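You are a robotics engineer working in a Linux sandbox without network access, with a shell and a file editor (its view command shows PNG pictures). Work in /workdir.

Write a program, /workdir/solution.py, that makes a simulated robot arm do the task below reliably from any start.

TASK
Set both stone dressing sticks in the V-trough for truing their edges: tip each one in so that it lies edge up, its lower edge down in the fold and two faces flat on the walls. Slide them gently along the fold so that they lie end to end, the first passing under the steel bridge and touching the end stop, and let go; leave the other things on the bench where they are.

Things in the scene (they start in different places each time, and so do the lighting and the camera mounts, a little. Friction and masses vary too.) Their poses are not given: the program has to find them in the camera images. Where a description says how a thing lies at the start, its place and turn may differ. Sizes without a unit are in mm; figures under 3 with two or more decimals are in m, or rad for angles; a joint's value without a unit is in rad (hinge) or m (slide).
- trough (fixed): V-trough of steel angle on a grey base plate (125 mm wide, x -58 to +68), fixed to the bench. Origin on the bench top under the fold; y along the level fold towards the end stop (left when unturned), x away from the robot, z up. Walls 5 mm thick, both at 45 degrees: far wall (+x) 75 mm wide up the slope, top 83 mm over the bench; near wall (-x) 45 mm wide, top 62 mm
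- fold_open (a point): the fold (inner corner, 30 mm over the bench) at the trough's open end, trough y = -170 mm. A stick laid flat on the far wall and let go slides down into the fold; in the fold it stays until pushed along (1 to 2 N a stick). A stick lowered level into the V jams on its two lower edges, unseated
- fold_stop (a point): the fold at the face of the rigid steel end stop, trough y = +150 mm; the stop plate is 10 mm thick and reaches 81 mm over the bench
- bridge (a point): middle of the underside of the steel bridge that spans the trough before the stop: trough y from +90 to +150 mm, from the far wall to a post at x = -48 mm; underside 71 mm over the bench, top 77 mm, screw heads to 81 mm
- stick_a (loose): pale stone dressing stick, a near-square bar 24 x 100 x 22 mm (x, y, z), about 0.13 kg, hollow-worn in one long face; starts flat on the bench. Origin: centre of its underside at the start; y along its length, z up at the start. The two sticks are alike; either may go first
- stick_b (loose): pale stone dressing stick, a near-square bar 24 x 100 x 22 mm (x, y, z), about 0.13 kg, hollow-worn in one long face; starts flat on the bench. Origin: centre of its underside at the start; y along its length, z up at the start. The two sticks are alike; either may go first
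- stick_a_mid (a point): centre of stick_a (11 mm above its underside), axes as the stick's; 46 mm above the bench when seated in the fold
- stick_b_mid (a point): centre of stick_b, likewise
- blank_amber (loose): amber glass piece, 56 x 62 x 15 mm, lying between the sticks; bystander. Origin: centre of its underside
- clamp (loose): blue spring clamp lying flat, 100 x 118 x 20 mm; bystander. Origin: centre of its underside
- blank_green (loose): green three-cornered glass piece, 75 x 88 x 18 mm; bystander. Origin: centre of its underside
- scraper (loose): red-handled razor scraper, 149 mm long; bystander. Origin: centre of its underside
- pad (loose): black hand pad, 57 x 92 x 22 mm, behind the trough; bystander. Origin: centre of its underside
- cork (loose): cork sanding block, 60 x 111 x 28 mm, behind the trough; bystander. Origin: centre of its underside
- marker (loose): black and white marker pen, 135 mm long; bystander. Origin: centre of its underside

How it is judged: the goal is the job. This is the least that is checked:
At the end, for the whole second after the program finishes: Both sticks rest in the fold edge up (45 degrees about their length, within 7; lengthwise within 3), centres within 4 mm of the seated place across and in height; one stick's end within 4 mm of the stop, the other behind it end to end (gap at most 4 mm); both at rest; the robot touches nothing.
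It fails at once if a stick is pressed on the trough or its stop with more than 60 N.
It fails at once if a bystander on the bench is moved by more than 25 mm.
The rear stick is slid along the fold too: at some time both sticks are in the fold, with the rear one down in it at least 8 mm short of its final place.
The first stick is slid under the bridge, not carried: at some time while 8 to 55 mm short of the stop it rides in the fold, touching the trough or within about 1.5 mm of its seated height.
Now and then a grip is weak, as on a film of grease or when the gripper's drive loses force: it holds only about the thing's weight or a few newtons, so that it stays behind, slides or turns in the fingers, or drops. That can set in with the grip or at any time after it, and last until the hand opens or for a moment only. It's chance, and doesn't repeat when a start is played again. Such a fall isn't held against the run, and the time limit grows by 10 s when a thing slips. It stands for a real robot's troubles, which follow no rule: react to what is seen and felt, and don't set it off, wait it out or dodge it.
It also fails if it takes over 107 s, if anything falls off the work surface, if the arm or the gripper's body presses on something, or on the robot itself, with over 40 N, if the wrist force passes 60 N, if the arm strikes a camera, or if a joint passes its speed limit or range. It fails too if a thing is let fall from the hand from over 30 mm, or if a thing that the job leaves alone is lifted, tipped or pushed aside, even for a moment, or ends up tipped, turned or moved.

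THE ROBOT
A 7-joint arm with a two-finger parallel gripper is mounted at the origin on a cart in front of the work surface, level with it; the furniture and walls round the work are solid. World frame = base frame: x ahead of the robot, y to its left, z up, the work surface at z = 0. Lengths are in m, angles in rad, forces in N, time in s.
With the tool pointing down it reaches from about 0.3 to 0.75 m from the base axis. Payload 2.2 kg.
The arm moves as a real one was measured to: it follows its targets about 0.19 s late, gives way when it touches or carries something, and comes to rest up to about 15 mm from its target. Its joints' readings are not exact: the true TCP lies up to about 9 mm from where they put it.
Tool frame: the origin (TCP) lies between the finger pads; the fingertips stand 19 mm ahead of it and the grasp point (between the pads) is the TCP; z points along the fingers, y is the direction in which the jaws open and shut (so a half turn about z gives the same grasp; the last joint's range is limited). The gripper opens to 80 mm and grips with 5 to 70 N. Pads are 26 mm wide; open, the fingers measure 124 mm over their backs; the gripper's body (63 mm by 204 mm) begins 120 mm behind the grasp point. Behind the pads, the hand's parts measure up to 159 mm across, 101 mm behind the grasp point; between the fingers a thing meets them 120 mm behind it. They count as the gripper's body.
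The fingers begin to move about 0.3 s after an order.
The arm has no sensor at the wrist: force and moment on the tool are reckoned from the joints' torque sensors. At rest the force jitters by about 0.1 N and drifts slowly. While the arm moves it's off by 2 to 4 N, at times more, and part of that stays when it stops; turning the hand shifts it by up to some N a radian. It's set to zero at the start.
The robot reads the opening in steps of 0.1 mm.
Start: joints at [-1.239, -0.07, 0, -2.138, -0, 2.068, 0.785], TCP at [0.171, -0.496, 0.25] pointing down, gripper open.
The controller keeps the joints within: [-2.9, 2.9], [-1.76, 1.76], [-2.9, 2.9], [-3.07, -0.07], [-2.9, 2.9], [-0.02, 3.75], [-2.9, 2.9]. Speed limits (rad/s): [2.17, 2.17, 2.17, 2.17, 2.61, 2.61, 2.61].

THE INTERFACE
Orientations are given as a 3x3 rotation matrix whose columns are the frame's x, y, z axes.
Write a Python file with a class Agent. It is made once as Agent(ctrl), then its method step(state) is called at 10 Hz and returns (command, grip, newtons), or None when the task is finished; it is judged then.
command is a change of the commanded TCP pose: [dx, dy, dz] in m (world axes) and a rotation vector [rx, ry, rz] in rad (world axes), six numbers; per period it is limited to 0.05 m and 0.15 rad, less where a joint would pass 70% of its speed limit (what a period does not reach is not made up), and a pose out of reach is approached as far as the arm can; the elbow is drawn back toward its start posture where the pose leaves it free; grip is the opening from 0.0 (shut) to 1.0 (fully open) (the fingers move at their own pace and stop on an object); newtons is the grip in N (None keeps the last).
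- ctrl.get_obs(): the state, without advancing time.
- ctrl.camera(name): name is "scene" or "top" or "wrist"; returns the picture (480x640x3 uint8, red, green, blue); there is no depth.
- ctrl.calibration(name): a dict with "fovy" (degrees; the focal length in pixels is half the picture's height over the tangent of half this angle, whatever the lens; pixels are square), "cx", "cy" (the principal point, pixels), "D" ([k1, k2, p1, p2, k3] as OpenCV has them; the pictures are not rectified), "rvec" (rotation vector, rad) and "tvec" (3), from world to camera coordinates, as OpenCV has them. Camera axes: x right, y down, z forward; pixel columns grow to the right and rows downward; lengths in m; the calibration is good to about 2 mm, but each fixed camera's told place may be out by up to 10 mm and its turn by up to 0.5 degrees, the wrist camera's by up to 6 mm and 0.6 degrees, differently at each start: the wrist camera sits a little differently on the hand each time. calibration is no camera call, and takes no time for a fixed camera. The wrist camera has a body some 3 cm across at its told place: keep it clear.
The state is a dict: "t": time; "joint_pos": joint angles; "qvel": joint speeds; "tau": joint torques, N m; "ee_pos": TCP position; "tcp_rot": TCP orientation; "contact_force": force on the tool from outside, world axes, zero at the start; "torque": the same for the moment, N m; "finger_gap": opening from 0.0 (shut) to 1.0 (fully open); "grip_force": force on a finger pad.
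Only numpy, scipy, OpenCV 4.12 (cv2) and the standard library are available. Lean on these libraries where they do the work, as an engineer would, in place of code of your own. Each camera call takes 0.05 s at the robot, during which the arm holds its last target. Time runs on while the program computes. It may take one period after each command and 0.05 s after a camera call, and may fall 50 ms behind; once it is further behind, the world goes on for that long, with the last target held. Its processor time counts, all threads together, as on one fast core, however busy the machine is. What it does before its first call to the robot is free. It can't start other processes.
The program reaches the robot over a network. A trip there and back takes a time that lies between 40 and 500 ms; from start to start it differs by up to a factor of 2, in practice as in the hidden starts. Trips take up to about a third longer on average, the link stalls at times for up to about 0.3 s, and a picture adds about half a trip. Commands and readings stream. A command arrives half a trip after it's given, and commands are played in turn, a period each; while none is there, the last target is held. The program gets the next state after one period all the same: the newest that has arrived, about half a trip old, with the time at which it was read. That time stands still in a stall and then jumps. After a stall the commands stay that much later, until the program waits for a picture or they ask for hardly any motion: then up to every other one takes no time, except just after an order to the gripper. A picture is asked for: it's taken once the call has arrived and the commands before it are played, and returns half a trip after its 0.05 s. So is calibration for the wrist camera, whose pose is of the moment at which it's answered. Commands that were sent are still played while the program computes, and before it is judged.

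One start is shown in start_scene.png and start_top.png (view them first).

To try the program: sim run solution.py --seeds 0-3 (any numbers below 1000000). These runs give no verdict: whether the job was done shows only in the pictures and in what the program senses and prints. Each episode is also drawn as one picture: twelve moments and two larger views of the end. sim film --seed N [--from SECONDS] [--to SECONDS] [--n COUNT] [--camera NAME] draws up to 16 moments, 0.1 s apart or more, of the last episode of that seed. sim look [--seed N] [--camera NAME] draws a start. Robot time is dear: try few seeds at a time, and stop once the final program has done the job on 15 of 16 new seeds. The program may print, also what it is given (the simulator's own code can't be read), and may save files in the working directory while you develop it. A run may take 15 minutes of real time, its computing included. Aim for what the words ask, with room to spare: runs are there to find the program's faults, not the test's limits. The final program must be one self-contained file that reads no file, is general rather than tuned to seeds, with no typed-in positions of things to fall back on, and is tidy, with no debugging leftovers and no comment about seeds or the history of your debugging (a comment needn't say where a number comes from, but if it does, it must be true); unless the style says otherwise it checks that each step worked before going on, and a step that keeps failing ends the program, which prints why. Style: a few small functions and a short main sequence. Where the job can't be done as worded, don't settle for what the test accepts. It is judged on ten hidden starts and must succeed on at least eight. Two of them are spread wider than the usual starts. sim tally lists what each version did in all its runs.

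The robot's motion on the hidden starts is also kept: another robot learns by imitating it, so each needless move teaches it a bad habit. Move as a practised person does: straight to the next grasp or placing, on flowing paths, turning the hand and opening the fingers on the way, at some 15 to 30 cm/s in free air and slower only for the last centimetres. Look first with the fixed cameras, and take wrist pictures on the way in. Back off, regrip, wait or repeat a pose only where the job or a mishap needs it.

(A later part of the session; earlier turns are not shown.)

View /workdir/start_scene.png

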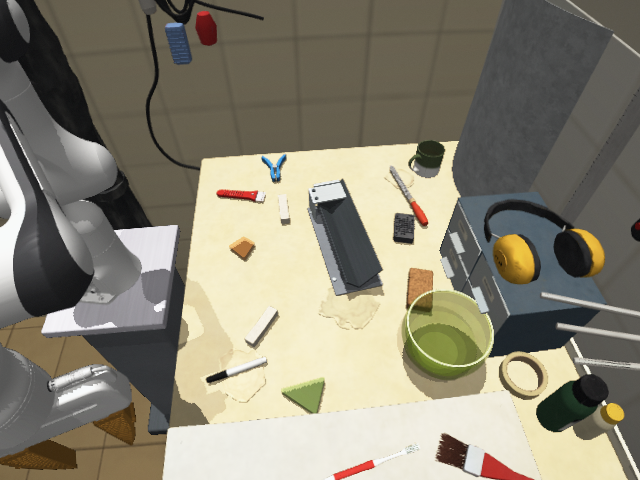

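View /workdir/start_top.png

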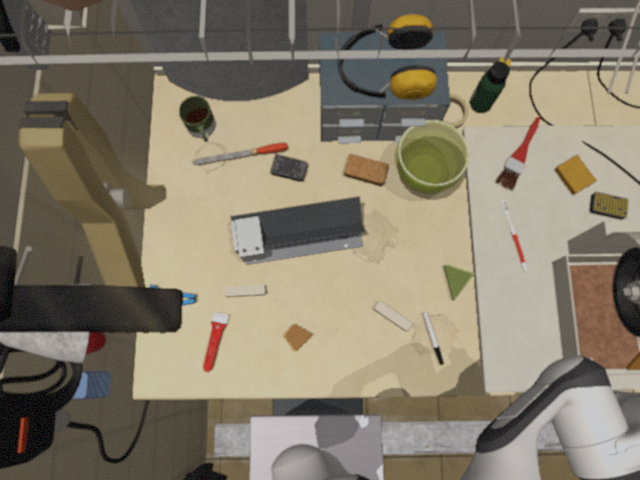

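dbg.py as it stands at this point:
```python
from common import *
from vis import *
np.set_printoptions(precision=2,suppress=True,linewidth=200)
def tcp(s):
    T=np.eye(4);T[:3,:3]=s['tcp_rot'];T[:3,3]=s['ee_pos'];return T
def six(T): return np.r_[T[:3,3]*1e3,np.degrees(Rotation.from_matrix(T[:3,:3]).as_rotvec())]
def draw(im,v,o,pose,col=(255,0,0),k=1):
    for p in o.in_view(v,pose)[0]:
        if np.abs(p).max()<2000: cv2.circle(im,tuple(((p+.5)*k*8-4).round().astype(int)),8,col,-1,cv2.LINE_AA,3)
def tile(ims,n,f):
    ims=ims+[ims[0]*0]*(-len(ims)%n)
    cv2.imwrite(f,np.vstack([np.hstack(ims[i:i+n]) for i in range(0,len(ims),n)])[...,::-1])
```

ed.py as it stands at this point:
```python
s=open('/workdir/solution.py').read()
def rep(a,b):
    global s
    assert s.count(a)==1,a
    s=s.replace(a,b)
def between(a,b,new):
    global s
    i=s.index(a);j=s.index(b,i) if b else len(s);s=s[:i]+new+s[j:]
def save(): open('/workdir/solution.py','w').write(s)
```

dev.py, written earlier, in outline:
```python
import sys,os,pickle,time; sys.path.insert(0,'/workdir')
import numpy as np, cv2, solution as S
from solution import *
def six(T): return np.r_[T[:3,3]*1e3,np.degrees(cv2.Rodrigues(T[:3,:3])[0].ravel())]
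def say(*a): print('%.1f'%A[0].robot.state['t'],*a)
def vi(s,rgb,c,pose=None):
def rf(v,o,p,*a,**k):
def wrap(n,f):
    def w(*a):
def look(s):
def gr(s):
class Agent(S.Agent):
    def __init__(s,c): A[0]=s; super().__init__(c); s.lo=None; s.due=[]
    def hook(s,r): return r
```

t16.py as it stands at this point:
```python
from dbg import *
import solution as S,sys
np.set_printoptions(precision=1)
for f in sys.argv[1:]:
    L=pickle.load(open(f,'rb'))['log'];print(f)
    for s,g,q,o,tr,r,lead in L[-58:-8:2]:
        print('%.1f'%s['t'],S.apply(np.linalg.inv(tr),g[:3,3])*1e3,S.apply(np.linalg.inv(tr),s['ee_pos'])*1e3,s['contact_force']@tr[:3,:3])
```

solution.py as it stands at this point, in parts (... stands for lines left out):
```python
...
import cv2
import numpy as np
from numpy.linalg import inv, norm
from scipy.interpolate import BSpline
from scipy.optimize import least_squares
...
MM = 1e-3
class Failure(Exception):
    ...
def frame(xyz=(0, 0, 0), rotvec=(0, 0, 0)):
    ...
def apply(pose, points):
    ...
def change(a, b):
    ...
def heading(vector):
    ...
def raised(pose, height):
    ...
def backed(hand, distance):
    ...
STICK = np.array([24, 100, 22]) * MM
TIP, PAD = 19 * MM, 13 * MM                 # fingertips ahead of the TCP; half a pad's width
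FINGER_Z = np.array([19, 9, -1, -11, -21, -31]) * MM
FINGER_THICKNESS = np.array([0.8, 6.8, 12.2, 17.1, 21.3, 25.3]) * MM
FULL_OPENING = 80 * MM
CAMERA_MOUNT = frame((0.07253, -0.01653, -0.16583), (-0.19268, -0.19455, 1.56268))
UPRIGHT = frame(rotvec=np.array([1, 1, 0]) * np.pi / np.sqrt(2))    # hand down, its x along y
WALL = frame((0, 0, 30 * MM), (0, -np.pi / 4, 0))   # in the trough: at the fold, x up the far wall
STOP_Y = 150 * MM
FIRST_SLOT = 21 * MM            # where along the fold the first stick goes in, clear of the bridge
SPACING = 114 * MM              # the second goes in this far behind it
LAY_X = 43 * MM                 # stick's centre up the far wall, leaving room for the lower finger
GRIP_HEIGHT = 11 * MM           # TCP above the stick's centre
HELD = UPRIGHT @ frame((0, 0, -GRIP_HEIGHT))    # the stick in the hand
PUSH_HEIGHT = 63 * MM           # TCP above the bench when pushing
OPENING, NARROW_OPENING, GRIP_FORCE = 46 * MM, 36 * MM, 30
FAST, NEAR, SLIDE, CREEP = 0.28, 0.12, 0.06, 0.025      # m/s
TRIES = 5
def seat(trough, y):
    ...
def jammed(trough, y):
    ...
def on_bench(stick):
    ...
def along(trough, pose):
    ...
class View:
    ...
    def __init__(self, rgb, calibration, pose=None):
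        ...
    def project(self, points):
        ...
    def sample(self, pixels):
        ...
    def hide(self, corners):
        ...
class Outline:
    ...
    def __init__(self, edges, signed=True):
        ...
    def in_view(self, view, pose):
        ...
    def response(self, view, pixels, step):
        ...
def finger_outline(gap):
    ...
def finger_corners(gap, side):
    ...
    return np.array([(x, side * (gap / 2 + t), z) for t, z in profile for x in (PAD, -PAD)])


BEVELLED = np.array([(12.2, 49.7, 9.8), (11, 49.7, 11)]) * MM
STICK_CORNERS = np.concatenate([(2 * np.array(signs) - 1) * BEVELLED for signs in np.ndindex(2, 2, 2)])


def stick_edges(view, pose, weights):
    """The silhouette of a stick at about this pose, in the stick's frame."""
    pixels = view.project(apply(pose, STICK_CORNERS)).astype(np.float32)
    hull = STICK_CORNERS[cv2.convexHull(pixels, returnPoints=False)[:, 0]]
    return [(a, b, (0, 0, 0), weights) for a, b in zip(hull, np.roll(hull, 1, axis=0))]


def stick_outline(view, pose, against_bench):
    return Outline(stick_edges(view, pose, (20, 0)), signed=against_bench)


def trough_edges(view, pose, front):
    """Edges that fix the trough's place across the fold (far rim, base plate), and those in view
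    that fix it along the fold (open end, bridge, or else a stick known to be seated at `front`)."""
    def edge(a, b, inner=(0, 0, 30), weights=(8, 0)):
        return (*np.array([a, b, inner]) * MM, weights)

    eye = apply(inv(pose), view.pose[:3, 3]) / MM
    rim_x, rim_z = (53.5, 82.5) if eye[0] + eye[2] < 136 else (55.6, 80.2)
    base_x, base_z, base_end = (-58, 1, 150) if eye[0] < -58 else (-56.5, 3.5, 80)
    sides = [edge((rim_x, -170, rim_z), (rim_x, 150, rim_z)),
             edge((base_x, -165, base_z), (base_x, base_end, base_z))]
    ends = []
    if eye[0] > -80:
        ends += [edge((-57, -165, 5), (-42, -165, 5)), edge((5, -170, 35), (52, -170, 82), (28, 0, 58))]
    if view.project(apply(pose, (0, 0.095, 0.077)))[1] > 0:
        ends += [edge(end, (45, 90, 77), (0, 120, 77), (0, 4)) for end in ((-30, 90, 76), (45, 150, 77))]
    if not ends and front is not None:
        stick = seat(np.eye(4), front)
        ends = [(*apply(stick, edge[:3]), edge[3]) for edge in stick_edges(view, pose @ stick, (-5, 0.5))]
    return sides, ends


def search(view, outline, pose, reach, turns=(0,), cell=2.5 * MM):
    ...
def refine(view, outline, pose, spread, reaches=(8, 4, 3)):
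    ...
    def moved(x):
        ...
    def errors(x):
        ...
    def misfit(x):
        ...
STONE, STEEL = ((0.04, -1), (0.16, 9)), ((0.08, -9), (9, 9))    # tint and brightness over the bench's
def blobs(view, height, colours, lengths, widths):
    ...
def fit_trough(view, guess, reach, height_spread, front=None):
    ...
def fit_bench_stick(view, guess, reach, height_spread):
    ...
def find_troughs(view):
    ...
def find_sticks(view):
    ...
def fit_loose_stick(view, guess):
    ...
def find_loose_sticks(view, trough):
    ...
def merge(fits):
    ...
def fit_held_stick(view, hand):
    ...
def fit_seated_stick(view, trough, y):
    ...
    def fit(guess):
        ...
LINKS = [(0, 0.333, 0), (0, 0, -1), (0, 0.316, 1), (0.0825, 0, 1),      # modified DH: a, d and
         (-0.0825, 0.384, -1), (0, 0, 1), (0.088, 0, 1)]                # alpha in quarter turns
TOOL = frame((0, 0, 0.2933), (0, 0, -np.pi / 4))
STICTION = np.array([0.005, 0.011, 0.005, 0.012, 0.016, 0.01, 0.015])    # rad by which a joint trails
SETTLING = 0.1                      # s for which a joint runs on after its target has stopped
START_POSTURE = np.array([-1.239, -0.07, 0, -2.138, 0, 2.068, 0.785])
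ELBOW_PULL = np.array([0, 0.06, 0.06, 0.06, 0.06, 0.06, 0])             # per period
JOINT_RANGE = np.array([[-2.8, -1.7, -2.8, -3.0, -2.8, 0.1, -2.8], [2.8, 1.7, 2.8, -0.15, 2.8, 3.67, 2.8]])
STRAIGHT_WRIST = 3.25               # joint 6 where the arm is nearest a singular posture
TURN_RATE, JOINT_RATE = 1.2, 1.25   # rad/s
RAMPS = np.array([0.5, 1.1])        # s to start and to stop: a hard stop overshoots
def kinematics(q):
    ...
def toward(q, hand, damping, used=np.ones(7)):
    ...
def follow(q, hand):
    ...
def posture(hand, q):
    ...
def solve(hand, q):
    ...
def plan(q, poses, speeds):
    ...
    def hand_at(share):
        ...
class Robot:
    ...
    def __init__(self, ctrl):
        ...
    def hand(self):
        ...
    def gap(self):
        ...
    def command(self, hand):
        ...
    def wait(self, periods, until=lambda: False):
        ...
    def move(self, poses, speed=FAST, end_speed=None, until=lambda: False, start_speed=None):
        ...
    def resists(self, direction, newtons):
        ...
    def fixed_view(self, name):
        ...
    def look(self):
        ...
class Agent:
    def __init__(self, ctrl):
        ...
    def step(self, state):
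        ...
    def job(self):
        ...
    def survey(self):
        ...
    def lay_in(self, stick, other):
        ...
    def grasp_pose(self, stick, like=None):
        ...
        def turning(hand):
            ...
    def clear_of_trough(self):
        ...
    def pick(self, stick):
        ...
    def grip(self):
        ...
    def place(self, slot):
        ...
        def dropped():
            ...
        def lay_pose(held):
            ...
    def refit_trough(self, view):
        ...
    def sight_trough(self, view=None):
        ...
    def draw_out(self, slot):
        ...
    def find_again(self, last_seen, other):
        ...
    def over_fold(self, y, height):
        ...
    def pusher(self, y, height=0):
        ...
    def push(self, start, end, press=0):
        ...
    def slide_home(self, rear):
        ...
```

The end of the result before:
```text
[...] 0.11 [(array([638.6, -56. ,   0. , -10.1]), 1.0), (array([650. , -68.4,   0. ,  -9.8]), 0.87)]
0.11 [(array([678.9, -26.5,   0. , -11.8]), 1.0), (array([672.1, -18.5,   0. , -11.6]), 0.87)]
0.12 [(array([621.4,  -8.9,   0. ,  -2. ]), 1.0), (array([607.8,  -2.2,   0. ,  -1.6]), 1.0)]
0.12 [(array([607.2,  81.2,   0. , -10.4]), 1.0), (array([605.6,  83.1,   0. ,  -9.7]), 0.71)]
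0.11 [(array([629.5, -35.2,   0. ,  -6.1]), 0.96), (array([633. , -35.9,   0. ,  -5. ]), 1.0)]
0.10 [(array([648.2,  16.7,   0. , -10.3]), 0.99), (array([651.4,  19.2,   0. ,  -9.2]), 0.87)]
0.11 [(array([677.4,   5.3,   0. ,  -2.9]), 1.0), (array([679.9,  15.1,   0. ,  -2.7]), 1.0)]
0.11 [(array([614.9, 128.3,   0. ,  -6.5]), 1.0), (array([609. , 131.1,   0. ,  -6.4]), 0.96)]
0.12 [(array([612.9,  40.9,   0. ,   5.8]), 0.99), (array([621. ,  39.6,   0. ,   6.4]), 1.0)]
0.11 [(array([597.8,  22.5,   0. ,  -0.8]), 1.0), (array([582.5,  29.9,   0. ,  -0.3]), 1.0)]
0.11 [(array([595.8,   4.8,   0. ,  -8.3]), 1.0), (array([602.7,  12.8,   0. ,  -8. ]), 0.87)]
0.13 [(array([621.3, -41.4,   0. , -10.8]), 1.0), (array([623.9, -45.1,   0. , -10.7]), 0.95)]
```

```bash
cd /workdir && export OMP_NUM_THREADS=1; cat > t18.py <<'EOF'
from dbg import *
import solution as S,sys
ims=[]
for f,front in (('r_593_13',20.9),('r_604_-5',23.6),('r_640_-47',30.3),('r_621_39',26.7)):
    R=pickle.load(open('d/%s.pkl'%f,'rb'));rgb,c,pose,st,fits=R['pics'][6];T=R['pics'][4][4][0][2]
    v=S.View(rgb,c,pose);h=tcp(st)
    for s in(1,-1): v.hide(apply(h,S.finger_corners(st['finger_gap']*.08,s)))
    H=S.fit_held_stick(v,h);v.hide(apply(h@H,S.STICK_CORNERS));T1,q=S.fit_trough(v,T,.03,.004,front/1e3);print(six(T1),q)
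    im=cv2.resize(cv2.undistort(rgb,K(c),c['D']),None,fx=2,fy=2);a,b=S.trough_edges(v,T,front/1e3);draw(im,v,S.Outline(a+b),T1,k=2);ims.append(im[:700,:960])
tile(ims,2,'a.png')
EOF
python3 t18.py
```

View /workdir/a.png

```text
[590.62  25.53   2.56  -1.42  -0.53   1.07] 0.6666666666666666
[602.41   3.1    2.52  -1.62  -0.3   -7.25] 0.5974025974025974
[639.4  -41.84   3.05  -2.49  -0.3  -10.28] 0.5875
[619.4   50.43   1.43  -2.86  -0.5    7.4 ] 0.6923076923076923
```

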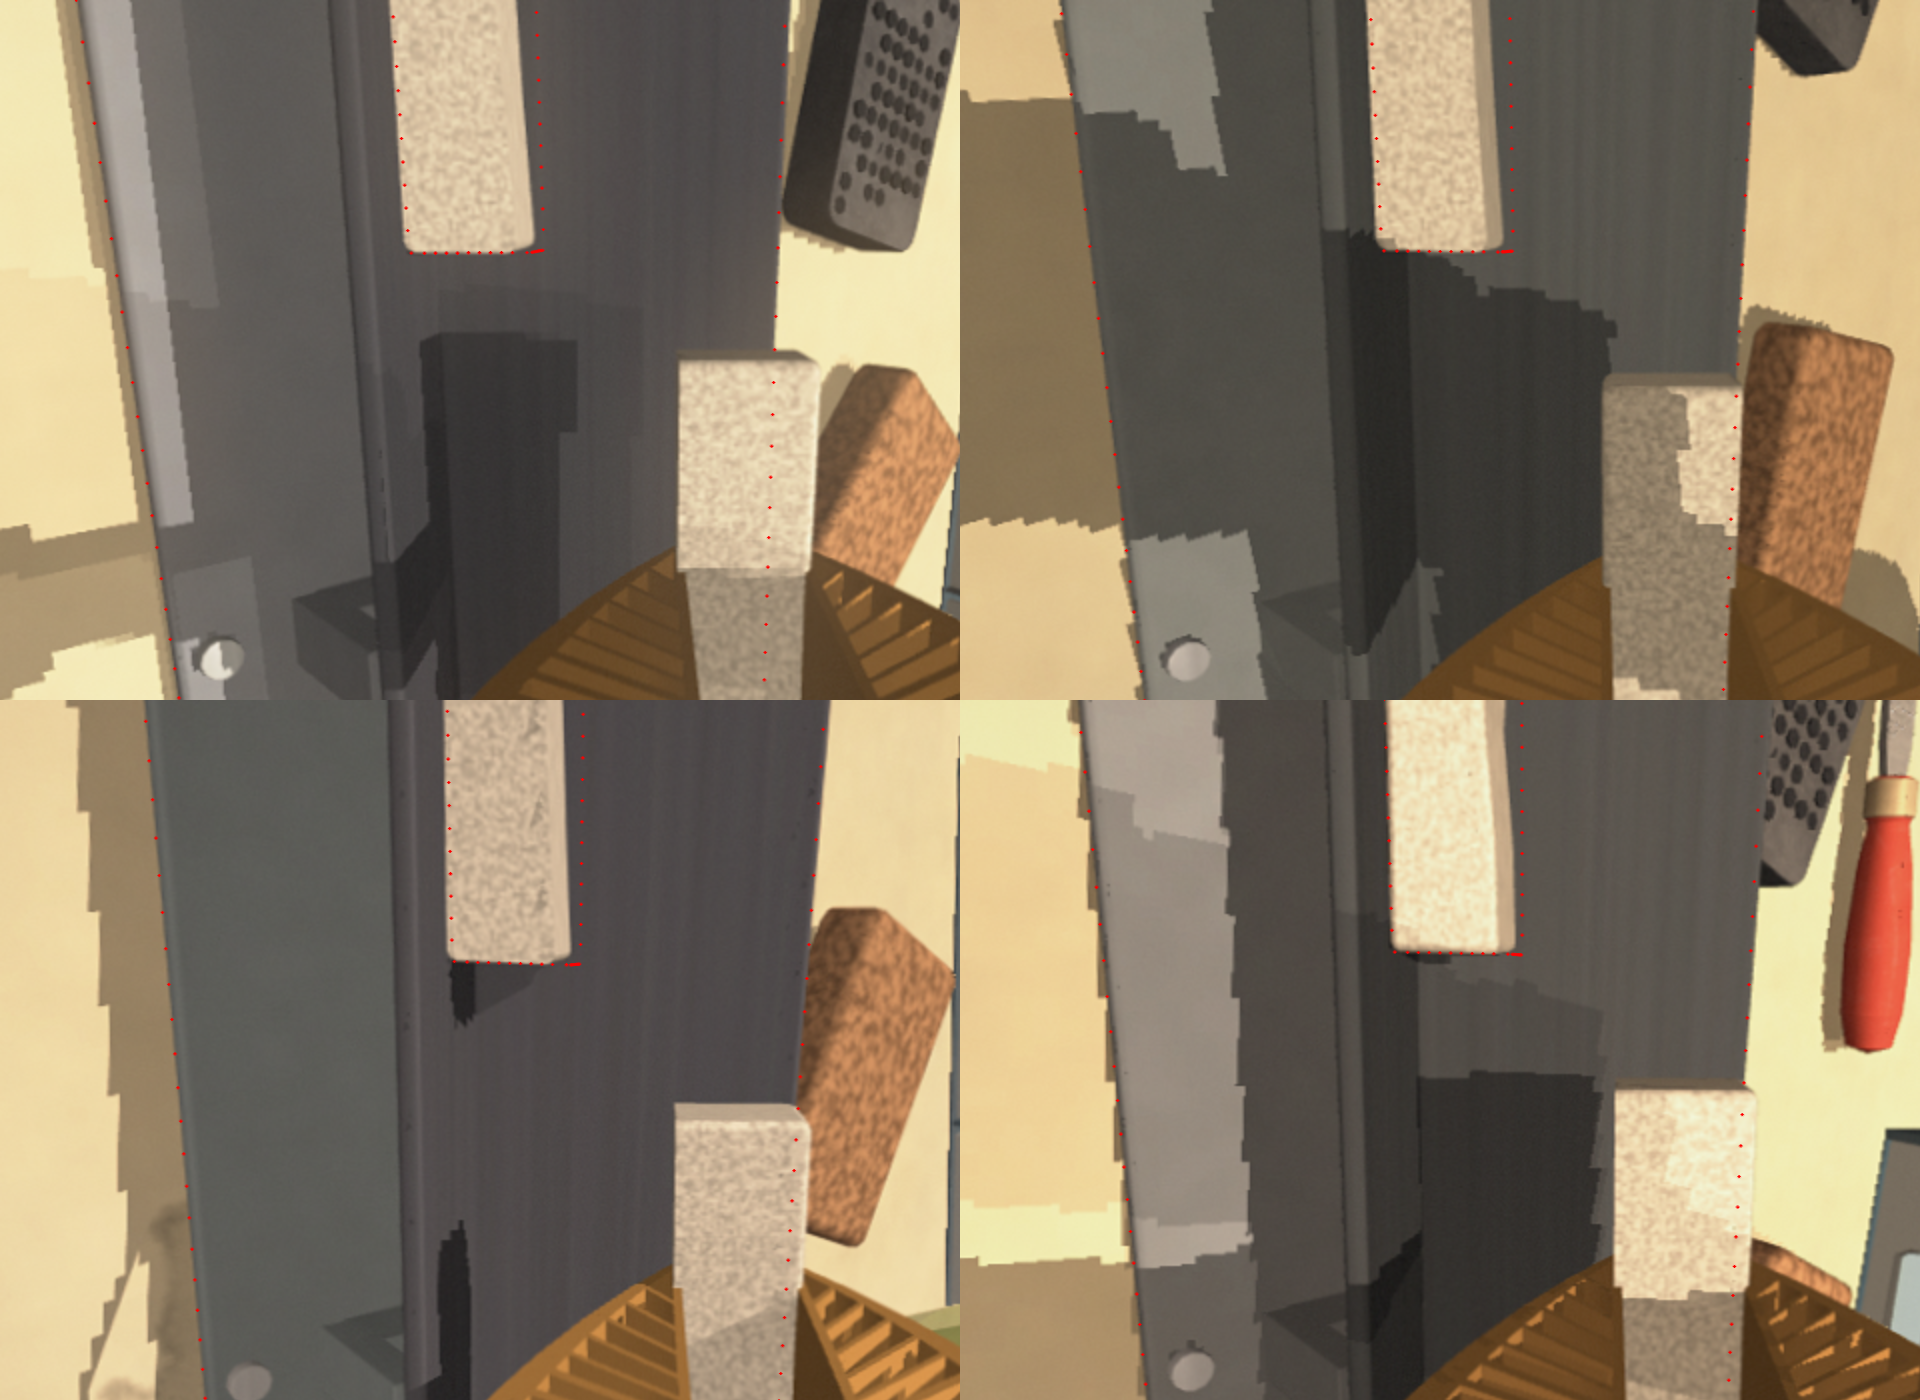

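```bash
cd /workdir && export OMP_NUM_THREADS=1; cat > e8.py <<'EOF'
from ed import *
between('def stick_edges','def trough_edges','''def stick_outline(view, pose, against_bench):
    """The silhouette of a stick at about this pose."""
    pixels = view.project(apply(pose, STICK_CORNERS)).astype(np.float32)
    hull = STICK_CORNERS[cv2.convexHull(pixels, returnPoints=False)[:, 0]]
    edges = [(a, b, (0, 0, 0), (20, 0)) for a, b in zip(hull, np.roll(hull, 1, axis=0))]
    return Outline(edges, signed=against_bench)


''')
between('''        stick = seat(np.eye(4), front)''','    return sides, ends','''        y = front / MM
        ends = [edge((-16, y - 50, 46), end, (0, y, 46), (-5, 0.5)) for end in ((-2, y - 50, 60), (-16, y, 46))]
''')
save()
EOF
python3 e8.py; python3 t18.py
cat > inj.py <<'EOF'
import sys; sys.path.insert(0,'/workdir')
import dev, numpy as np
from solution import *
CFG=eval(open('/workdir/inj.txt').read())   # carry number -> trough x (mm) at which the hand is opened
class Agent(dev.Agent):
    n=0;k=0;was=False;done=()
    def hook(s,r):
        R=s.robot;hold=R.opening==0 and .019<R.gap<.026
        if hold and not s.was and R.hand[2,3]<.08: s.n+=1
        s.was=hold
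        if hold and s.n in CFG and s.n not in s.done and CFG[s.n](apply(inv(s.trough),R.goal[:3,3])*1e3,R.goal): s.k=3;s.done+=(s.n,);dev.say('INJECT')
        if s.k: s.k-=1;return r[0],.45,r[2]
        return r
EOF
echo "{1:lambda p,g:p[2]>45, 3:lambda p,g:p[0]>-12}" > inj.txt; sim run inj.py --seeds 8,12
```

```text
[590.65  25.48   2.46  -1.64  -0.56   1.  ] 0.6964285714285714
[602.45   3.29   2.55  -1.6   -0.32  -7.27] 0.7457627118644068
[639.47 -41.56   3.08  -2.43  -0.32 -10.28] 0.7540983606557377
[619.46  50.48   1.14  -3.01  -0.7    7.4 ] 0.9152542372881356
seed 8: ran (55.88 s, 0.7 s of it while the program computed)
  peaks (forces smoothed over 0.04 s; joint_speed as a share of its limit): {'wrist_N': 10.25, 'joint_speed': 0.64}
  printed:
    5.1 look err [-1.4  0.2 -0.5] [-0.   0.   0.1] v0.033
    5.1 stick [ 475.2 -139.    12.6    0.     0.1  -66.8] d [ 0.2 -3.4  1.6] q1.00
    7.4 grip err [-0.1 -1.4  1.2] [ 0.1 -0.2  0.1] 22.817391304347826
    7.7 INJECT
    The stick has slipped out of the fingers.
    11.7 look err [-1.5 -0.8 -3.6] [-0.1 -0.3 -0.3] v0.012
    11.7 trough [619.5  39.1  -2.3  -1.1  -0.1   7.6] d [ 2.5 -1.1 -2.3] q1.00
    11.7 loose [ -46.5 -133.9   33.7   -6.9  124.1  -19.1] q0.71
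    14.4 look err [-7.5 -0.4 -8.6] [ 0.1  1.1 -0.5] v0.002
    14.4 loose [ -48.2 -126.9   37.2   12.6   -0.9    0.3] q0.46
    The stick is not where it was expected.
    16.5 look err [ 5.9 -5.4  6.7] [-0.5 -1.3 -0.7] v0.003
    16.5 trough [614.7  38.3  -2.1  -1.6  -0.1   7.5] d [-4.7 -0.8  0.3] q1.00
    19.1 look err [-8.3  0.2 -7.5] [ 0.5  1.3 -0.4] v0.001
    19.1 stick [ 499.1 -119.2   12.1   -0.    -0.1  -51.5] d [-0.7  6.1  1.1] q1.00
    21.6 grip err [1.5 0.8 2.6] [-0.  -0.3  0.1] 22.817391304347826
    25.2 look err [ -6.6  -2.9 -11.7] [ 0.3  2.  -0.1] v0.005
    25.2 held [  0.2  -0.3 -12.9   0.2   0.    0.1] q0.98
    25.2 trough [620.2  51.2   3.9  -0.9  -0.1   7.7] d [ 5.5 13.   6. ] q0.88
    27.6 release [43.8 31.3 26.1] [ 2.   1.  -0.4] F [-0.3 -0.7  1.5]
    30.3 look err [-0.1  7.  -0.4] [ 1.  -0.5  0.9] v0.015
    30.3 trough [620.9  41.5   3.   -1.2  -0.2   7.9] d [ 0.7 -9.7 -0.9] q1.00
    30.3 seated 32.5 [-0.8 11.5  1.1 -0.1 -0.  -0.6] q0.92 rival 0.55
    33.0 look err [-5.4  3.3 -4.4] [-0.1  1.7  0.8] v0.021
    33.0 stick [438.  236.8  11.7  -0.    0.1  65.3] d [3.5 2.8 0.7] q1.00
    35.2 grip err [-4.3  2.5 -0.5] [0.3 1.1 0.7] 22.817391304347826
    36.7 INJECT
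    The stick has slipped out of the fingers.
    41.2 look err [7.3 6.7 5.5] [ 0.2 -1.4  0.1] v0.057
    41.2 trough [624.   38.    1.5  -1.3  -0.3   7.3] d [ 3.1 -3.5 -1.5] q1.00
    41.2 loose [ -2.2 -79.   51.6   1.3  41.9   0.4] q0.96
    41.2 seated -79.0 [ 0.2 -0.   3.5 -0.2 -0.   0.1] q0.88 rival 0.59
    48.3 look err [ 4.7  4.6 -0.1] [ 0.4 -0.1 -0. ] v0.002
    48.3 trough [619.8  38.7   1.4  -1.5  -0.3   7.4] d [-4.2  0.7 -0.1] q1.00
    48.3 seated -6.1 [-0.5 -6.1  2.7 -0.1  0.1  0.1] q0.96 rival 0.59
    The sticks are 6.1 mm short.
    54.4 look err [4.3 5.7 0.3] [ 0.2 -0.1  0.5] v0.002
    54.4 trough [619.9  38.8   1.8  -1.7  -0.4   7.3] d [0.1 0.1 0.4] q1.00
    54.4 seated -0.8 [-1.2 -0.8  1.9 -0.   0.1 -0.1] q0.74 rival 0.56
    Both sticks are seated end to end at the stop.
    /workdir/d/r_619_38.pkl
seed 12: ran (43.12 s, 0.54 s of it while the program computed)
  peaks (forces smoothed over 0.04 s; joint_speed as a share of its limit): {'wrist_N': 4.84, 'joint_speed': 0.68}
  printed:
    4.2 look err [-1.7  0.5 -0.9] [-0.   0.1  0.1] v0.043
    4.2 stick [ 469.5 -206.1   12.3   -0.    -0.1  -68.8] d [ 3.8 -8.1  1.3] q1.00
    6.3 grip err [-0.2 -0.9  1.1] [ 0.1 -0.2 -0.1] 22.817391304347826
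    6.6 INJECT
    The stick has slipped out of the fingers.
    10.3 look err [-1.5 -0.5 -3.5] [ 0.1 -0.3  0. ] v0.020
    10.3 trough [596.9  67.2  -1.8  -1.   -0.1  12.3] d [ 4.4 -5.3 -1.8] q1.00
    13.1 look err [-8.7  0.4 -7.4] [ 0.5  1.4 -0.6] v0.004
    13.1 stick [ 475.1 -162.7   12.1    0.    -0.   -43.4] d [ 2.2 -1.8  1.1] q1.00
    15.3 grip err [ 1.3 -0.6  2.5] [-0.  -0.3 -0.5] 22.817391304347826
    18.8 look err [ -7.   -2.3 -11.2] [ 0.5  2.1 -0.2] v0.003
    18.8 held [ -0.2  -0.  -12.6   0.5   0.    0.1] q1.00
    18.8 trough [598.1  80.3   4.2  -0.8  -0.1  12.4] d [ 1.2 13.   6. ] q1.00
    20.9 release [44.2 25.4 26.4] [ 2.9  0.3 -0.2] F [-1.1  1.5 -1.4]
    23.7 look err [ 0.6  1.7 -0.2] [ 0.6 -0.6  0.5] v0.041
    23.7 trough [599.6  70.5   3.6  -0.9  -0.3  12.5] d [ 1.5 -9.8 -0.6] q1.00
    23.7 seated 29.0 [-1.1  8.   1.7 -0.1 -0.  -0.3] q0.86 rival 0.54
    26.0 look err [-6.3  1.3 -4.2] [0.1 1.5 0.2] v0.026
    26.0 stick [459.6  60.6  12.7  -0.1   0.1  58.4] d [ 4.7 -5.8  1.7] q1.00
    28.1 grip err [-6.2  1.9 -1.6] [ 0.4  1.  -0.2] 22.817391304347826
    29.1 INJECT
    31.6 look err [-3.7  4.4 -5.6] [-0.6  1.3  0.5] v0.006
    The stick has slipped out of the fingers.
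    34.5 look err [10.4 -4.2  8.1] [-0.5 -1.7 -0.5] v0.188
    34.5 trough [598.8  67.8   0.4  -1.5  -0.3  12. ] d [-0.8 -2.7 -3.2] q1.00
    34.5 loose [ -1.  -91.3  47.8   0.8  42.    0.1] q0.95
    34.5 seated -91.4 [-0.4 -0.   1.3 -0.1  0.  -0.3] q0.94 rival 0.56
    41.6 look err [ 5.  -3.7  0.4] [-0.3 -0.  -0.4] v0.009
    41.6 trough [598.1  67.7   2.5  -1.3  -0.3  12.1] d [-0.8 -0.1  2.1] q1.00
    41.6 seated -0.5 [-1.1 -0.5  0.3  0.   0.  -0.1] q0.76 rival 0.33
    Both sticks are seated end to end at the stop.
    /workdir/d/r_598_67.pkl
seed 8 drawn, picture: /workdir/pics/film_32_8.png
seed 12 drawn, picture: /workdir/pics/film_32_12.png
2 run
```

```bash
cd /workdir && export OMP_NUM_THREADS=1; cat > t16.py <<'EOF'
from dbg import *
import solution as S,sys
np.set_printoptions(precision=1)
f=sys.argv[1];L=pickle.load(open(f,'rb'))['log'][:-1];T=tcp(L[0][0])
for s,g,q,o,tr,r,lead in L:
    c=r[0];T=T.copy();T[:3,:3]=S.frame(rotvec=c[3:])[:3,:3]@T[:3,:3];T[:3,3]+=c[:3]
    if float(sys.argv[2])<s['t']<float(sys.argv[3]): print('%.1f'%s['t'],S.apply(np.linalg.inv(tr),g[:3,3])*1e3,'tgt',S.apply(np.linalg.inv(tr),T[:3,3])*1e3,S.apply(np.linalg.inv(tr),s['ee_pos'])*1e3,s['contact_force']@tr[:3,:3],(lead*1e3).round())
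EOF
python3 t16.py d/r_619_38.pkl 40 47.5 | awk 'NR%2'; python3 t16.py d/r_598_67.pkl 34 40.5| awk 'NR%2';python3 t16.py d/r_604_-5.pkl 30 36.5| awk 'NR%2'
```

```text
40.1 [   3.5 -109.6  164.6] tgt [   8.6 -100.2  166.4] [ -0.1 -96.3 153.6] [10.   9.1  0.6] [  5.  11.  -5.  12.  16. -10. -15.]
40.3 [   3.5 -109.7  164.8] tgt [   9.6 -100.9  170.2] [ -0.9 -98.8 160.8] [10.6 10.3  0.8] [  5.   5.  -5.  12.  16.  -9. -15.]
40.5 [   3.5 -109.7  164.8] tgt [  12.  -102.   177.1] [  -0.3 -101.   164.9] [10.4 10.8 -0.4] [  5.  -7.  -5.  11.  16.  -5. -15.]
41.5 [  10.5 -105.4  165.9] tgt [ 11.3 -95.7 159.1] [  11.1 -100.6  172.4] [ 9.6  9.8 -2.7] [  5.  11.  -5.  -9.  16.  10. -15.]
41.6 [   7.8 -118.3  147.3] tgt [   6.6 -109.1  138.8] [  11.  -100.9  172.4] [ 9.7 10.4 -2.8] [  5.  11.  -5. -12.  10.  10. -15.]
41.8 [   5.2 -130.4  128. ] tgt [   3.5 -122.4  119.6] [  11.  -101.   172.3] [ 9.4 10.8 -2.6] [  5.  11.  -5. -12.   3.  10. -15.]
42.0 [   2.9 -141.3  108.1] tgt [   0.6 -134.3   99.7] [  9.8 -98.4 168.3] [11.5 10.9  1.2] [  5.  11.  -5. -12.  -3.  10. -15.]
42.2 [   1.1 -149.7   88.6] tgt [  -1.6 -143.    80.3] [   4.  -106.8  147.1] [ 9.5  9.1 -0.9] [  5.  11.  -5. -12.  -6.  10. -15.]
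42.4 [   0.3 -153.5   75.7] tgt [  -2.3 -145.1   67.5] [   1.8 -115.7  132.8] [11.9 10.4  0.7] [  5.  11.  -5. -12.   5.  10. -15.]
42.6 [   0.  -154.9   66.5] tgt [  -2.4 -144.9   58.3] [  -1.  -127.   115.8] [11.2 10.6  1. ] [  5.  11.  -5. -12.  16.  10. -15.]
42.8 [   0.  -155.    63.1] tgt [  -2.5 -145.1   54.9] [  -2.9 -133.6  103.3] [10.7 11.1  1.7] [  5.  11.  -5. -12.  16.  10. -15.]
43.1 [   0.  -154.5   63. ] tgt [  -1.8 -145.    56.6] [  -5.9 -144.2   75.8] [9.8 9.  0.3] [  5.   8.  -5. -12.  16.  10. -15.]
43.3 [   0.  -144.9   63. ] tgt [   3.  -137.7   68.9] [  -6.1 -146.5   64. ] [10.4  9.2  0.6] [  5. -11.  -5. -12.  16.  10.  15.]
43.5 [   0.  -133.3   63. ] tgt [   2.9 -126.2   68.9] [  -6.  -146.9   57.4] [10.6  9.5  0.6] [  5. -11.  -5. -12.  16.  10.  15.]
43.6 [   0.  -121.8   63. ] tgt [   2.9 -114.7   68.9] [  -5.7 -146.9   55.5] [ 9.8 10.9  0.5] [  5. -11.  -5. -12.  16.  10.  15.]
43.9 [   0.  -110.2   63. ] tgt [   2.8 -103.1   68.9] [  -2.2 -144.7   56.6] [9.8 8.5 0.7] [  5. -11.  -5. -12.  16.  10.  15.]
44.0 [  0.  -98.6  63. ] tgt [  2.7 -91.6  68.9] [   3.  -137.2   62. ] [10.9  9.2 -0.6] [  5. -11.  -5. -12.  16.  10.  15.]
44.2 [  0. -87.  63.] tgt [  2.7 -80.1  68.9] [   5.2 -125.2   64. ] [9.5 9.6 0.2] [  5. -11.  -5. -12.  16.  10.  15.]
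44.4 [  0.  -75.7  63. ] tgt [  2.6 -68.7  68.9] [   5.4 -115.1   63.8] [10.9  8.4 -0.5] [  5. -11.  -5. -12.  16.  10.  15.]
44.6 [  0.  -66.9  63. ] tgt [  2.6 -59.9  68.9] [   5.5 -106.    64.1] [10.9  8.  -0.4] [  5. -11.  -5. -12.  16.  10.  15.]
44.8 [  0.  -60.6  63. ] tgt [  2.6 -53.7  68.9] [  5.7 -92.4  64.3] [9.8 9.4 0.2] [  5. -11.  -5. -12.  16.  10.  15.]
45.0 [  0.  -55.7  63. ] tgt [  2.6 -48.7  68.9] [  5.8 -80.3  64.5] [9.9 8.3 1. ] [  5. -11.  -5. -12.  16.  10.  15.]
45.2 [  0.  -50.8  63. ] tgt [  2.6 -43.9  68.9] [  5.9 -71.3  64.7] [9.1 8.  1.1] [  5. -11.  -5. -12.  16.  10.  15.]
45.4 [  0.  -46.2  63. ] tgt [  2.6 -39.3  68.9] [  6.  -62.8  64.9] [ 9.5  8.  -0.2] [  5. -11.  -5. -12.  16.  10.  15.]
45.6 [  0.  -43.5  63. ] tgt [  2.5 -36.6  68.9] [  6.  -56.7  65. ] [10.1  7.8  0.4] [  5. -11.  -5. -12.  16.  10.  15.]
45.8 [  0. -43.  63.] tgt [  2.6 -36.1  68.9] [  6.  -56.   65.2] [10.2  7.3  0.2] [  5. -11.  -5. -12.  16.  10.  11.]
46.0 [  0.  -49.3  63.2] tgt [  4.4 -49.2  70.3] [  6.  -54.8  65.2] [11.5  5.   0.6] [ -5.  -7.  -5.  -2.  16.   5. -15.]
46.1 [  0.  -75.8  81.3] tgt [  7.4 -76.6  95.4] [  6.1 -54.2  65.4] [11.7  4.7  0.7] [ -5. -11.  -5.  12.  16. -10. -15.]
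46.5 [ -5.5 -60.5 130.5] tgt [ -7.8 -45.8 134.6] [  8.8 -44.5  67.6] [12.   7.3  0.9] [  5. -11.   5. -12.  16. -10.  15.]
46.6 [-11.4 -43.3 165.6] tgt [-14.1 -28.6 169.5] [  8.9 -44.   67.6] [12.2 11.2  0.9] [  5. -11.   5. -12.  16. -10.  15.]
46.8 [-13.5 -37.2 177.3] tgt [-15.7 -22.9 181.7] [  8.7 -49.3  68.5] [11.8 10.9  0.4] [  5. -11.   5. -11.  16. -10.  15.]
47.0 [-14.6 -34.  183.3] tgt [-16.3 -22.8 188.4] [  8.  -71.6  90.1] [10.8  7.9 -0.6] [  5. -11.  -0.  -9.  16. -10.  15.]
47.1 [-14.9 -33.1 185. ] tgt [-16.7 -24.8 190.4] [  4.8 -66.2 108. ] [10.7  8.5 -1. ] [  5. -11.  -5.  -8.  16. -10.  15.]
47.5 [-14.9 -33.1 185.1] tgt [-16.7 -24.8 190.5] [ -4.3 -29.5 174. ] [ 9.9 10.3 -0. ] [  5. -11.  -5.  -8.  16. -10.  13.]
34.0 [  15.6 -125.2  173.6] tgt [  16.  -124.2  180.1] [   3.9 -122.6  168.7] [ 1.9 -0.2  1.1] [  5. -11.  -5.  -9.  16.   1. -15.]
34.8 [  12.4 -133.9  157.6] tgt [  11.6 -130.1  151.3] [  15.5 -124.9  174.2] [ 1.9 -0.7 -0.6] [  5.  11.  -5. -12.  16.  10. -15.]
35.0 [   8.7 -143.8  137.9] tgt [   7.6 -140.2  131.6] [  15.4 -125.4  174.2] [ 1.5 -0.6  0. ] [  5.  11.  -5. -12.  15.  10. -15.]
35.2 [   5.3 -152.9  117.8] tgt [   3.8 -149.7  111.5] [  13.  -128.3  169.9] [ 2.8 -0.8  1.5] [  5.  11.  -5. -12.  12.  10. -15.]
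35.4 [   2.5 -160.7   97.1] tgt [   0.5 -157.9   90.8] [   7.8 -133.9  154.3] [1.4 0.4 0.8] [  5.  11.  -5. -12.  10.  10. -15.]
35.6 [   0.8 -165.2   81.1] tgt [  -1.3 -161.5   74.8] [   3.2 -143.8  131.9] [2.  0.8 0.8] [  5.  11.  -5. -12.  16.  10. -15.]
35.8 [   0.2 -167.    70.4] tgt [  -2.2 -163.4   64.2] [  -0.5 -152.7  112.1] [2.2 0.6 1.3] [  5.  11.  -5. -12.  16.  10. -15.]
36.0 [   0.  -167.4   64.1] tgt [  -2.5 -163.9   57.8] [  -3.9 -160.5   90.7] [0.9 0.5 1.2] [  5.  11.  -5. -12.  16.  10. -15.]
36.2 [   0.  -167.4   63. ] tgt [  -1.9 -164.5   58.4] [  -5.8 -164.6   74.3] [1.3 1.3 1.7] [  5.   8.  -5. -12.  16.  10. -15.]
36.3 [   0. -163.   63.] tgt [   1.8 -162.8   68.4] [  -6.1 -165.8   66.7] [ 2.4  2.4 -0.6] [  5.  -8.  -5. -12.  16.  10.  -8.]
36.6 [   0.  -151.4   63. ] tgt [   2.5 -151.7   70.4] [  -6.  -166.3   57.8] [ 1.9 -0.3  1.5] [  5. -11.  -5. -12.  16.  10.  15.]
36.8 [   0.  -139.7   63. ] tgt [   2.4 -140.1   70.4] [  -5.2 -166.3   56.8] [2.2 0.2 0.3] [  5. -11.  -5. -12.  16.  10.  15.]
37.0 [   0.  -128.1   63. ] tgt [   2.4 -128.5   70.4] [  -1.8 -165.4   58.2] [ 0.9  0.3 -0.4] [  5. -11.  -5. -12.  16.  10.  15.]
37.1 [   0.  -116.4   63. ] tgt [   2.3 -116.9   70.4] [   1.8 -160.8   62.3] [1.4 1.6 0.1] [  5. -11.  -5. -12.  16.  10.  15.]
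37.4 [   0.  -104.8   63. ] tgt [   2.3 -105.3   70.4] [   5.1 -147.    65. ] [ 1.8 -1.3  1. ] [  5. -11.  -5. -12.  16.  10.  15.]
37.6 [  0.  -93.1  63. ] tgt [  2.2 -93.7  70.4] [   5.2 -134.3   64.5] [ 2.1 -1.9  0.1] [  5. -11.  -5. -12.  16.  10.  15.]
37.8 [  0.  -81.5  63. ] tgt [  2.2 -82.1  70.4] [   5.3 -123.9   64.5] [ 1.4 -1.4 -0.1] [  5. -11.  -5. -12.  16.  10.  15.]
38.0 [  0. -71.  63.] tgt [  2.1 -71.6  70.4] [   5.4 -113.6   64.7] [ 2.6 -0.3 -0. ] [  5. -11.  -5. -12.  16.  10.  15.]
38.2 [  0.  -63.5  63. ] tgt [  2.1 -64.1  70.4] [   5.4 -100.4   64.8] [ 1.3 -1.5  0.5] [  5. -11.  -5. -12.  16.  10.  15.]
38.3 [  0.  -58.2  63. ] tgt [  2.1 -58.8  70.4] [  5.3 -93.1  64.8] [ 1.8 -0.3  1.3] [  5. -11.  -5. -12.  16.  10.  15.]
38.5 [  0.  -53.3  63. ] tgt [  2.1 -54.   70.5] [  5.2 -83.1  64.8] [ 3.  -0.9 -0.5] [  5. -11.  -5. -12.  16.  10.  15.]
38.7 [  0.  -48.5  63. ] tgt [  2.1 -49.1  70.5] [  5.  -73.   64.9] [ 1.2  0.3 -0.3] [  5. -11.  -5. -12.  16.  10.  15.]
39.0 [  0.  -44.5  63. ] tgt [  2.1 -45.2  70.5] [  4.7 -64.7  64.9] [ 1.7 -1.5  1.5] [  5. -11.  -5. -12.  16.  10.  15.]
39.2 [  0. -43.  63.] tgt [  2.1 -43.7  70.5] [  4.6 -60.1  64.9] [ 2.4 -0.9  1.4] [  5. -11.  -5. -12.  16.  10.  13.]
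39.4 [  0.  -43.7  63. ] tgt [  2.6 -44.5  70.8] [  4.5 -59.   65.1] [ 2.1 -3.1  0.9] [  5. -11.  -5. -11.  16.  10.   1.]
39.6 [  0.  -62.6  65.8] tgt [  6.2 -70.9  78.3] [  4.5 -58.9  65.2] [ 2.3 -3.9  0.6] [ -5.  -6.  -5.  12.  16. -10. -15.]
39.8 [ -2.1 -70.2 106.9] tgt [  3.  -65.9 119.4] [  4.5 -58.8  65.2] [ 1.9 -3.7  0.2] [  5. -11.   4.   4.  16. -10.  -2.]
40.0 [ -8.9 -49.6 151.9] tgt [-11.6 -42.5 157.4] [  4.5 -59.   65.3] [ 2.2 -2.   0.1] [  5. -11.   5. -12.  16. -10.  15.]
40.2 [-12.4 -38.8 172.3] tgt [-15.4 -32.1 177.7] [  5.1 -66.   68.2] [-0.2  3.3 -1.3] [  5. -11.   4. -12.  16. -10.  15.]
40.4 [-13.9 -34.1 181. ] tgt [-16.8 -30.9 186.9] [  6.8 -78.4  92.1] [ 1.8 -0.9 -1.4] [  5. -11.  -1. -11.  16. -10.  15.]
30.0 [   1.3 -153.2  122.4] tgt [   6.  -151.1  127. ] [  -3.2 -139.2  128.9] [ 4.2 -2.3  1.5] [ -5.  11.   5.  23.  -2. -23. -15.]
30.9 [   0.6 -160.2  106.1] tgt [  14.2 -156.8  112.7] [   1.3 -152.8  123.2] [ 3.3 -1.6  1.1] [ -5.  11.   5.  21.  16.  10. -15.]
31.1 [   0.2 -164.8   87.2] tgt [  11.8 -161.3   91.9] [   1.3 -152.8  123.2] [ 3.2 -1.3  1.3] [ -5.  11.   5.  17.  16.  10. -15.]
31.3 [   0.  -166.2   75.1] tgt [   9.2 -162.5   77.8] [   2.3 -151.7  124. ] [ 3.1 -1.4  0.1] [ -5.  11.   5.  12.  16.  10. -15.]
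31.5 [   0.  -166.6   66.3] tgt [   7.1 -163.    67.5] [   4.8 -155.8  118.9] [ 2.5 -1.8  1. ] [ -5.  11.   5.   8.  13.  10. -14.]
31.7 [   0.  -166.6   63.1] tgt [   6.1 -163.8   63.6] [   4.5 -161.6  104.9] [ 4.2 -1.6  0. ] [ -5.  11.   5.   7.   6.  10. -10.]
31.9 [   0.  -166.1   63. ] tgt [   5.6 -164.2   63.5] [   3.2 -164.6   87.9] [ 4.4 -1.8  0.2] [-5. 10.  5.  6. -3. 10. -1.]
32.1 [   0.  -156.5   63. ] tgt [   0.4 -149.4   62.9] [   2.4 -165.1   75.7] [ 3.6 -1.4  0. ] [  5.   1.   5. -10. -16.  10.  15.]
32.3 [   0.  -144.9   63. ] tgt [   1.9 -137.9   67.9] [   1.7 -164.7   65.8] [ 3.9 -2.7  1. ] [  5.  -9.   5. -12. -16.  10.  15.]
32.5 [   0.  -133.3   63. ] tgt [   2.5 -126.4   69.3] [   1.7 -164.5   64.2] [ 1.8 -2.6  0.3] [  5. -11.   5. -12. -16.  10.  15.]
32.7 [   0.  -121.7   63. ] tgt [   2.4 -114.8   69.3] [   2.1 -159.9   63.9] [ 2.5 -2.7  1.4] [  5. -11.   5. -12. -16.  10.  15.]
32.9 [   0.  -110.1   63. ] tgt [   2.3 -103.2   69.3] [   2.2 -144.8   62.5] [ 3.2 -2.6  1. ] [  5. -11.   5. -12. -16.  10.  15.]
33.1 [  0.  -98.5  63. ] tgt [  2.2 -91.7  69.3] [   4.3 -132.6   63.6] [ 2.8 -3.3 -1. ] [  5. -11.   5. -12. -16.  10.  15.]
33.3 [  0. -87.  63.] tgt [  2.1 -80.1  69.3] [   4.6 -123.8   63.9] [ 2.6 -3.1  0.7] [  5. -11.   5. -12. -16.  10.  15.]
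33.5 [  0.  -75.6  63. ] tgt [  1.9 -68.7  69. ] [   4.8 -111.6   64.1] [ 4.5 -4.1 -0.9] [  5. -10.   5. -12. -16.  10.  15.]
33.7 [  0.  -66.8  63. ] tgt [  1.9 -59.9  68.5] [   5.  -102.6   64.3] [ 4.3 -3.2 -0.6] [  5.  -9.   5. -11. -16.  10.  15.]
33.8 [  0.  -60.5  63. ] tgt [  2.  -53.6  68.1] [  5.2 -94.8  64.5] [ 4.4 -4.2 -0.1] [  5.  -7.   5.  -9. -16.   9.  15.]
34.0 [  0.  -55.7  63. ] tgt [  2.3 -48.8  67.8] [  5.3 -81.9  64.7] [ 3.8 -4.1  0.3] [  5.  -6.   5.  -8. -16.   8.  15.]
34.3 [  0.  -50.8  63. ] tgt [  2.7 -43.9  67.5] [  4.8 -67.2  64.5] [ 4.8 -2.8  1.4] [  5.  -4.   5.  -5. -16.   8.  15.]
34.5 [  0.  -46.2  63. ] tgt [  3.2 -39.3  67.2] [  4.5 -60.6  64.5] [ 4.5 -5.7 -0.6] [  5.  -2.   5.  -3. -16.   7.  15.]
34.7 [  0.  -43.5  63. ] tgt [  3.6 -36.5  67. ] [  4.5 -60.3  64.5] [ 3.8 -7.7  0.3] [  5.  -0.   5.  -1. -16.   6.  15.]
34.9 [  0. -43.  63.] tgt [  3.6 -36.5  66.9] [  4.6 -60.1  64.6] [ 3.3 -9.   1.9] [  5.  -0.   4.  -1. -16.   6.  15.]
35.1 [ -0.  -49.2  63.2] tgt [  3.3 -53.8  67.9] [  4.6 -59.9  64.7] [  2.9 -10.8   2.3] [ -5.  -4.  -4.  -5. -11.   6. -15.]
35.2 [ -0.  -75.8  80.9] tgt [  1.6 -78.4  89.5] [  4.6 -59.8  64.7] [  2.4 -12.1   3. ] [ -5. -11.  -5.  -1.   9. -10. -15.]
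35.5 [ -5.5 -62.1 130.1] tgt [ -0.3 -53.1 142.5] [  4.7 -59.7  64.8] [  1.2 -12.6   3.5] [  5. -11.   5.   7.   3. -10.  15.]
35.7 [-11.4 -46.3 165.4] tgt [ -4.7 -38.6 179.9] [  4.7 -60.2  64.7] [ 2.7 -7.   1.7] [  5. -11.   5.  12.  -4. -10.  15.]
35.9 [-13.5 -40.6 177.3] tgt [ -7.  -33.5 191.8] [  5.4 -64.4  66.4] [ 2.4 -1.2 -0.3] [  5. -11.   5.  12.  -7. -10.  15.]
36.1 [-14.6 -37.7 183.3] tgt [ -8.3 -30.8 197.9] [  6.9 -72.3  83.8] [ 4.8 -3.  -0.6] [  5. -11.   5.  12.  -8. -10.  15.]
36.3 [-14.9 -36.9 185. ] tgt [ -8.6 -30.2 199.6] [  6.6 -53.6 149.8] [ 3.5 -2.6  1.3] [  5. -11.   5.  12.  -8. -10.  15.]
```

```bash
cd /workdir && sim film --seed 8 --from 43.9 --to 47.2 --n 16 --camera wrist
```

```text
picture: /workdir/pics/part_4_8.png
```

View /workdir/pics/part_4_8.png

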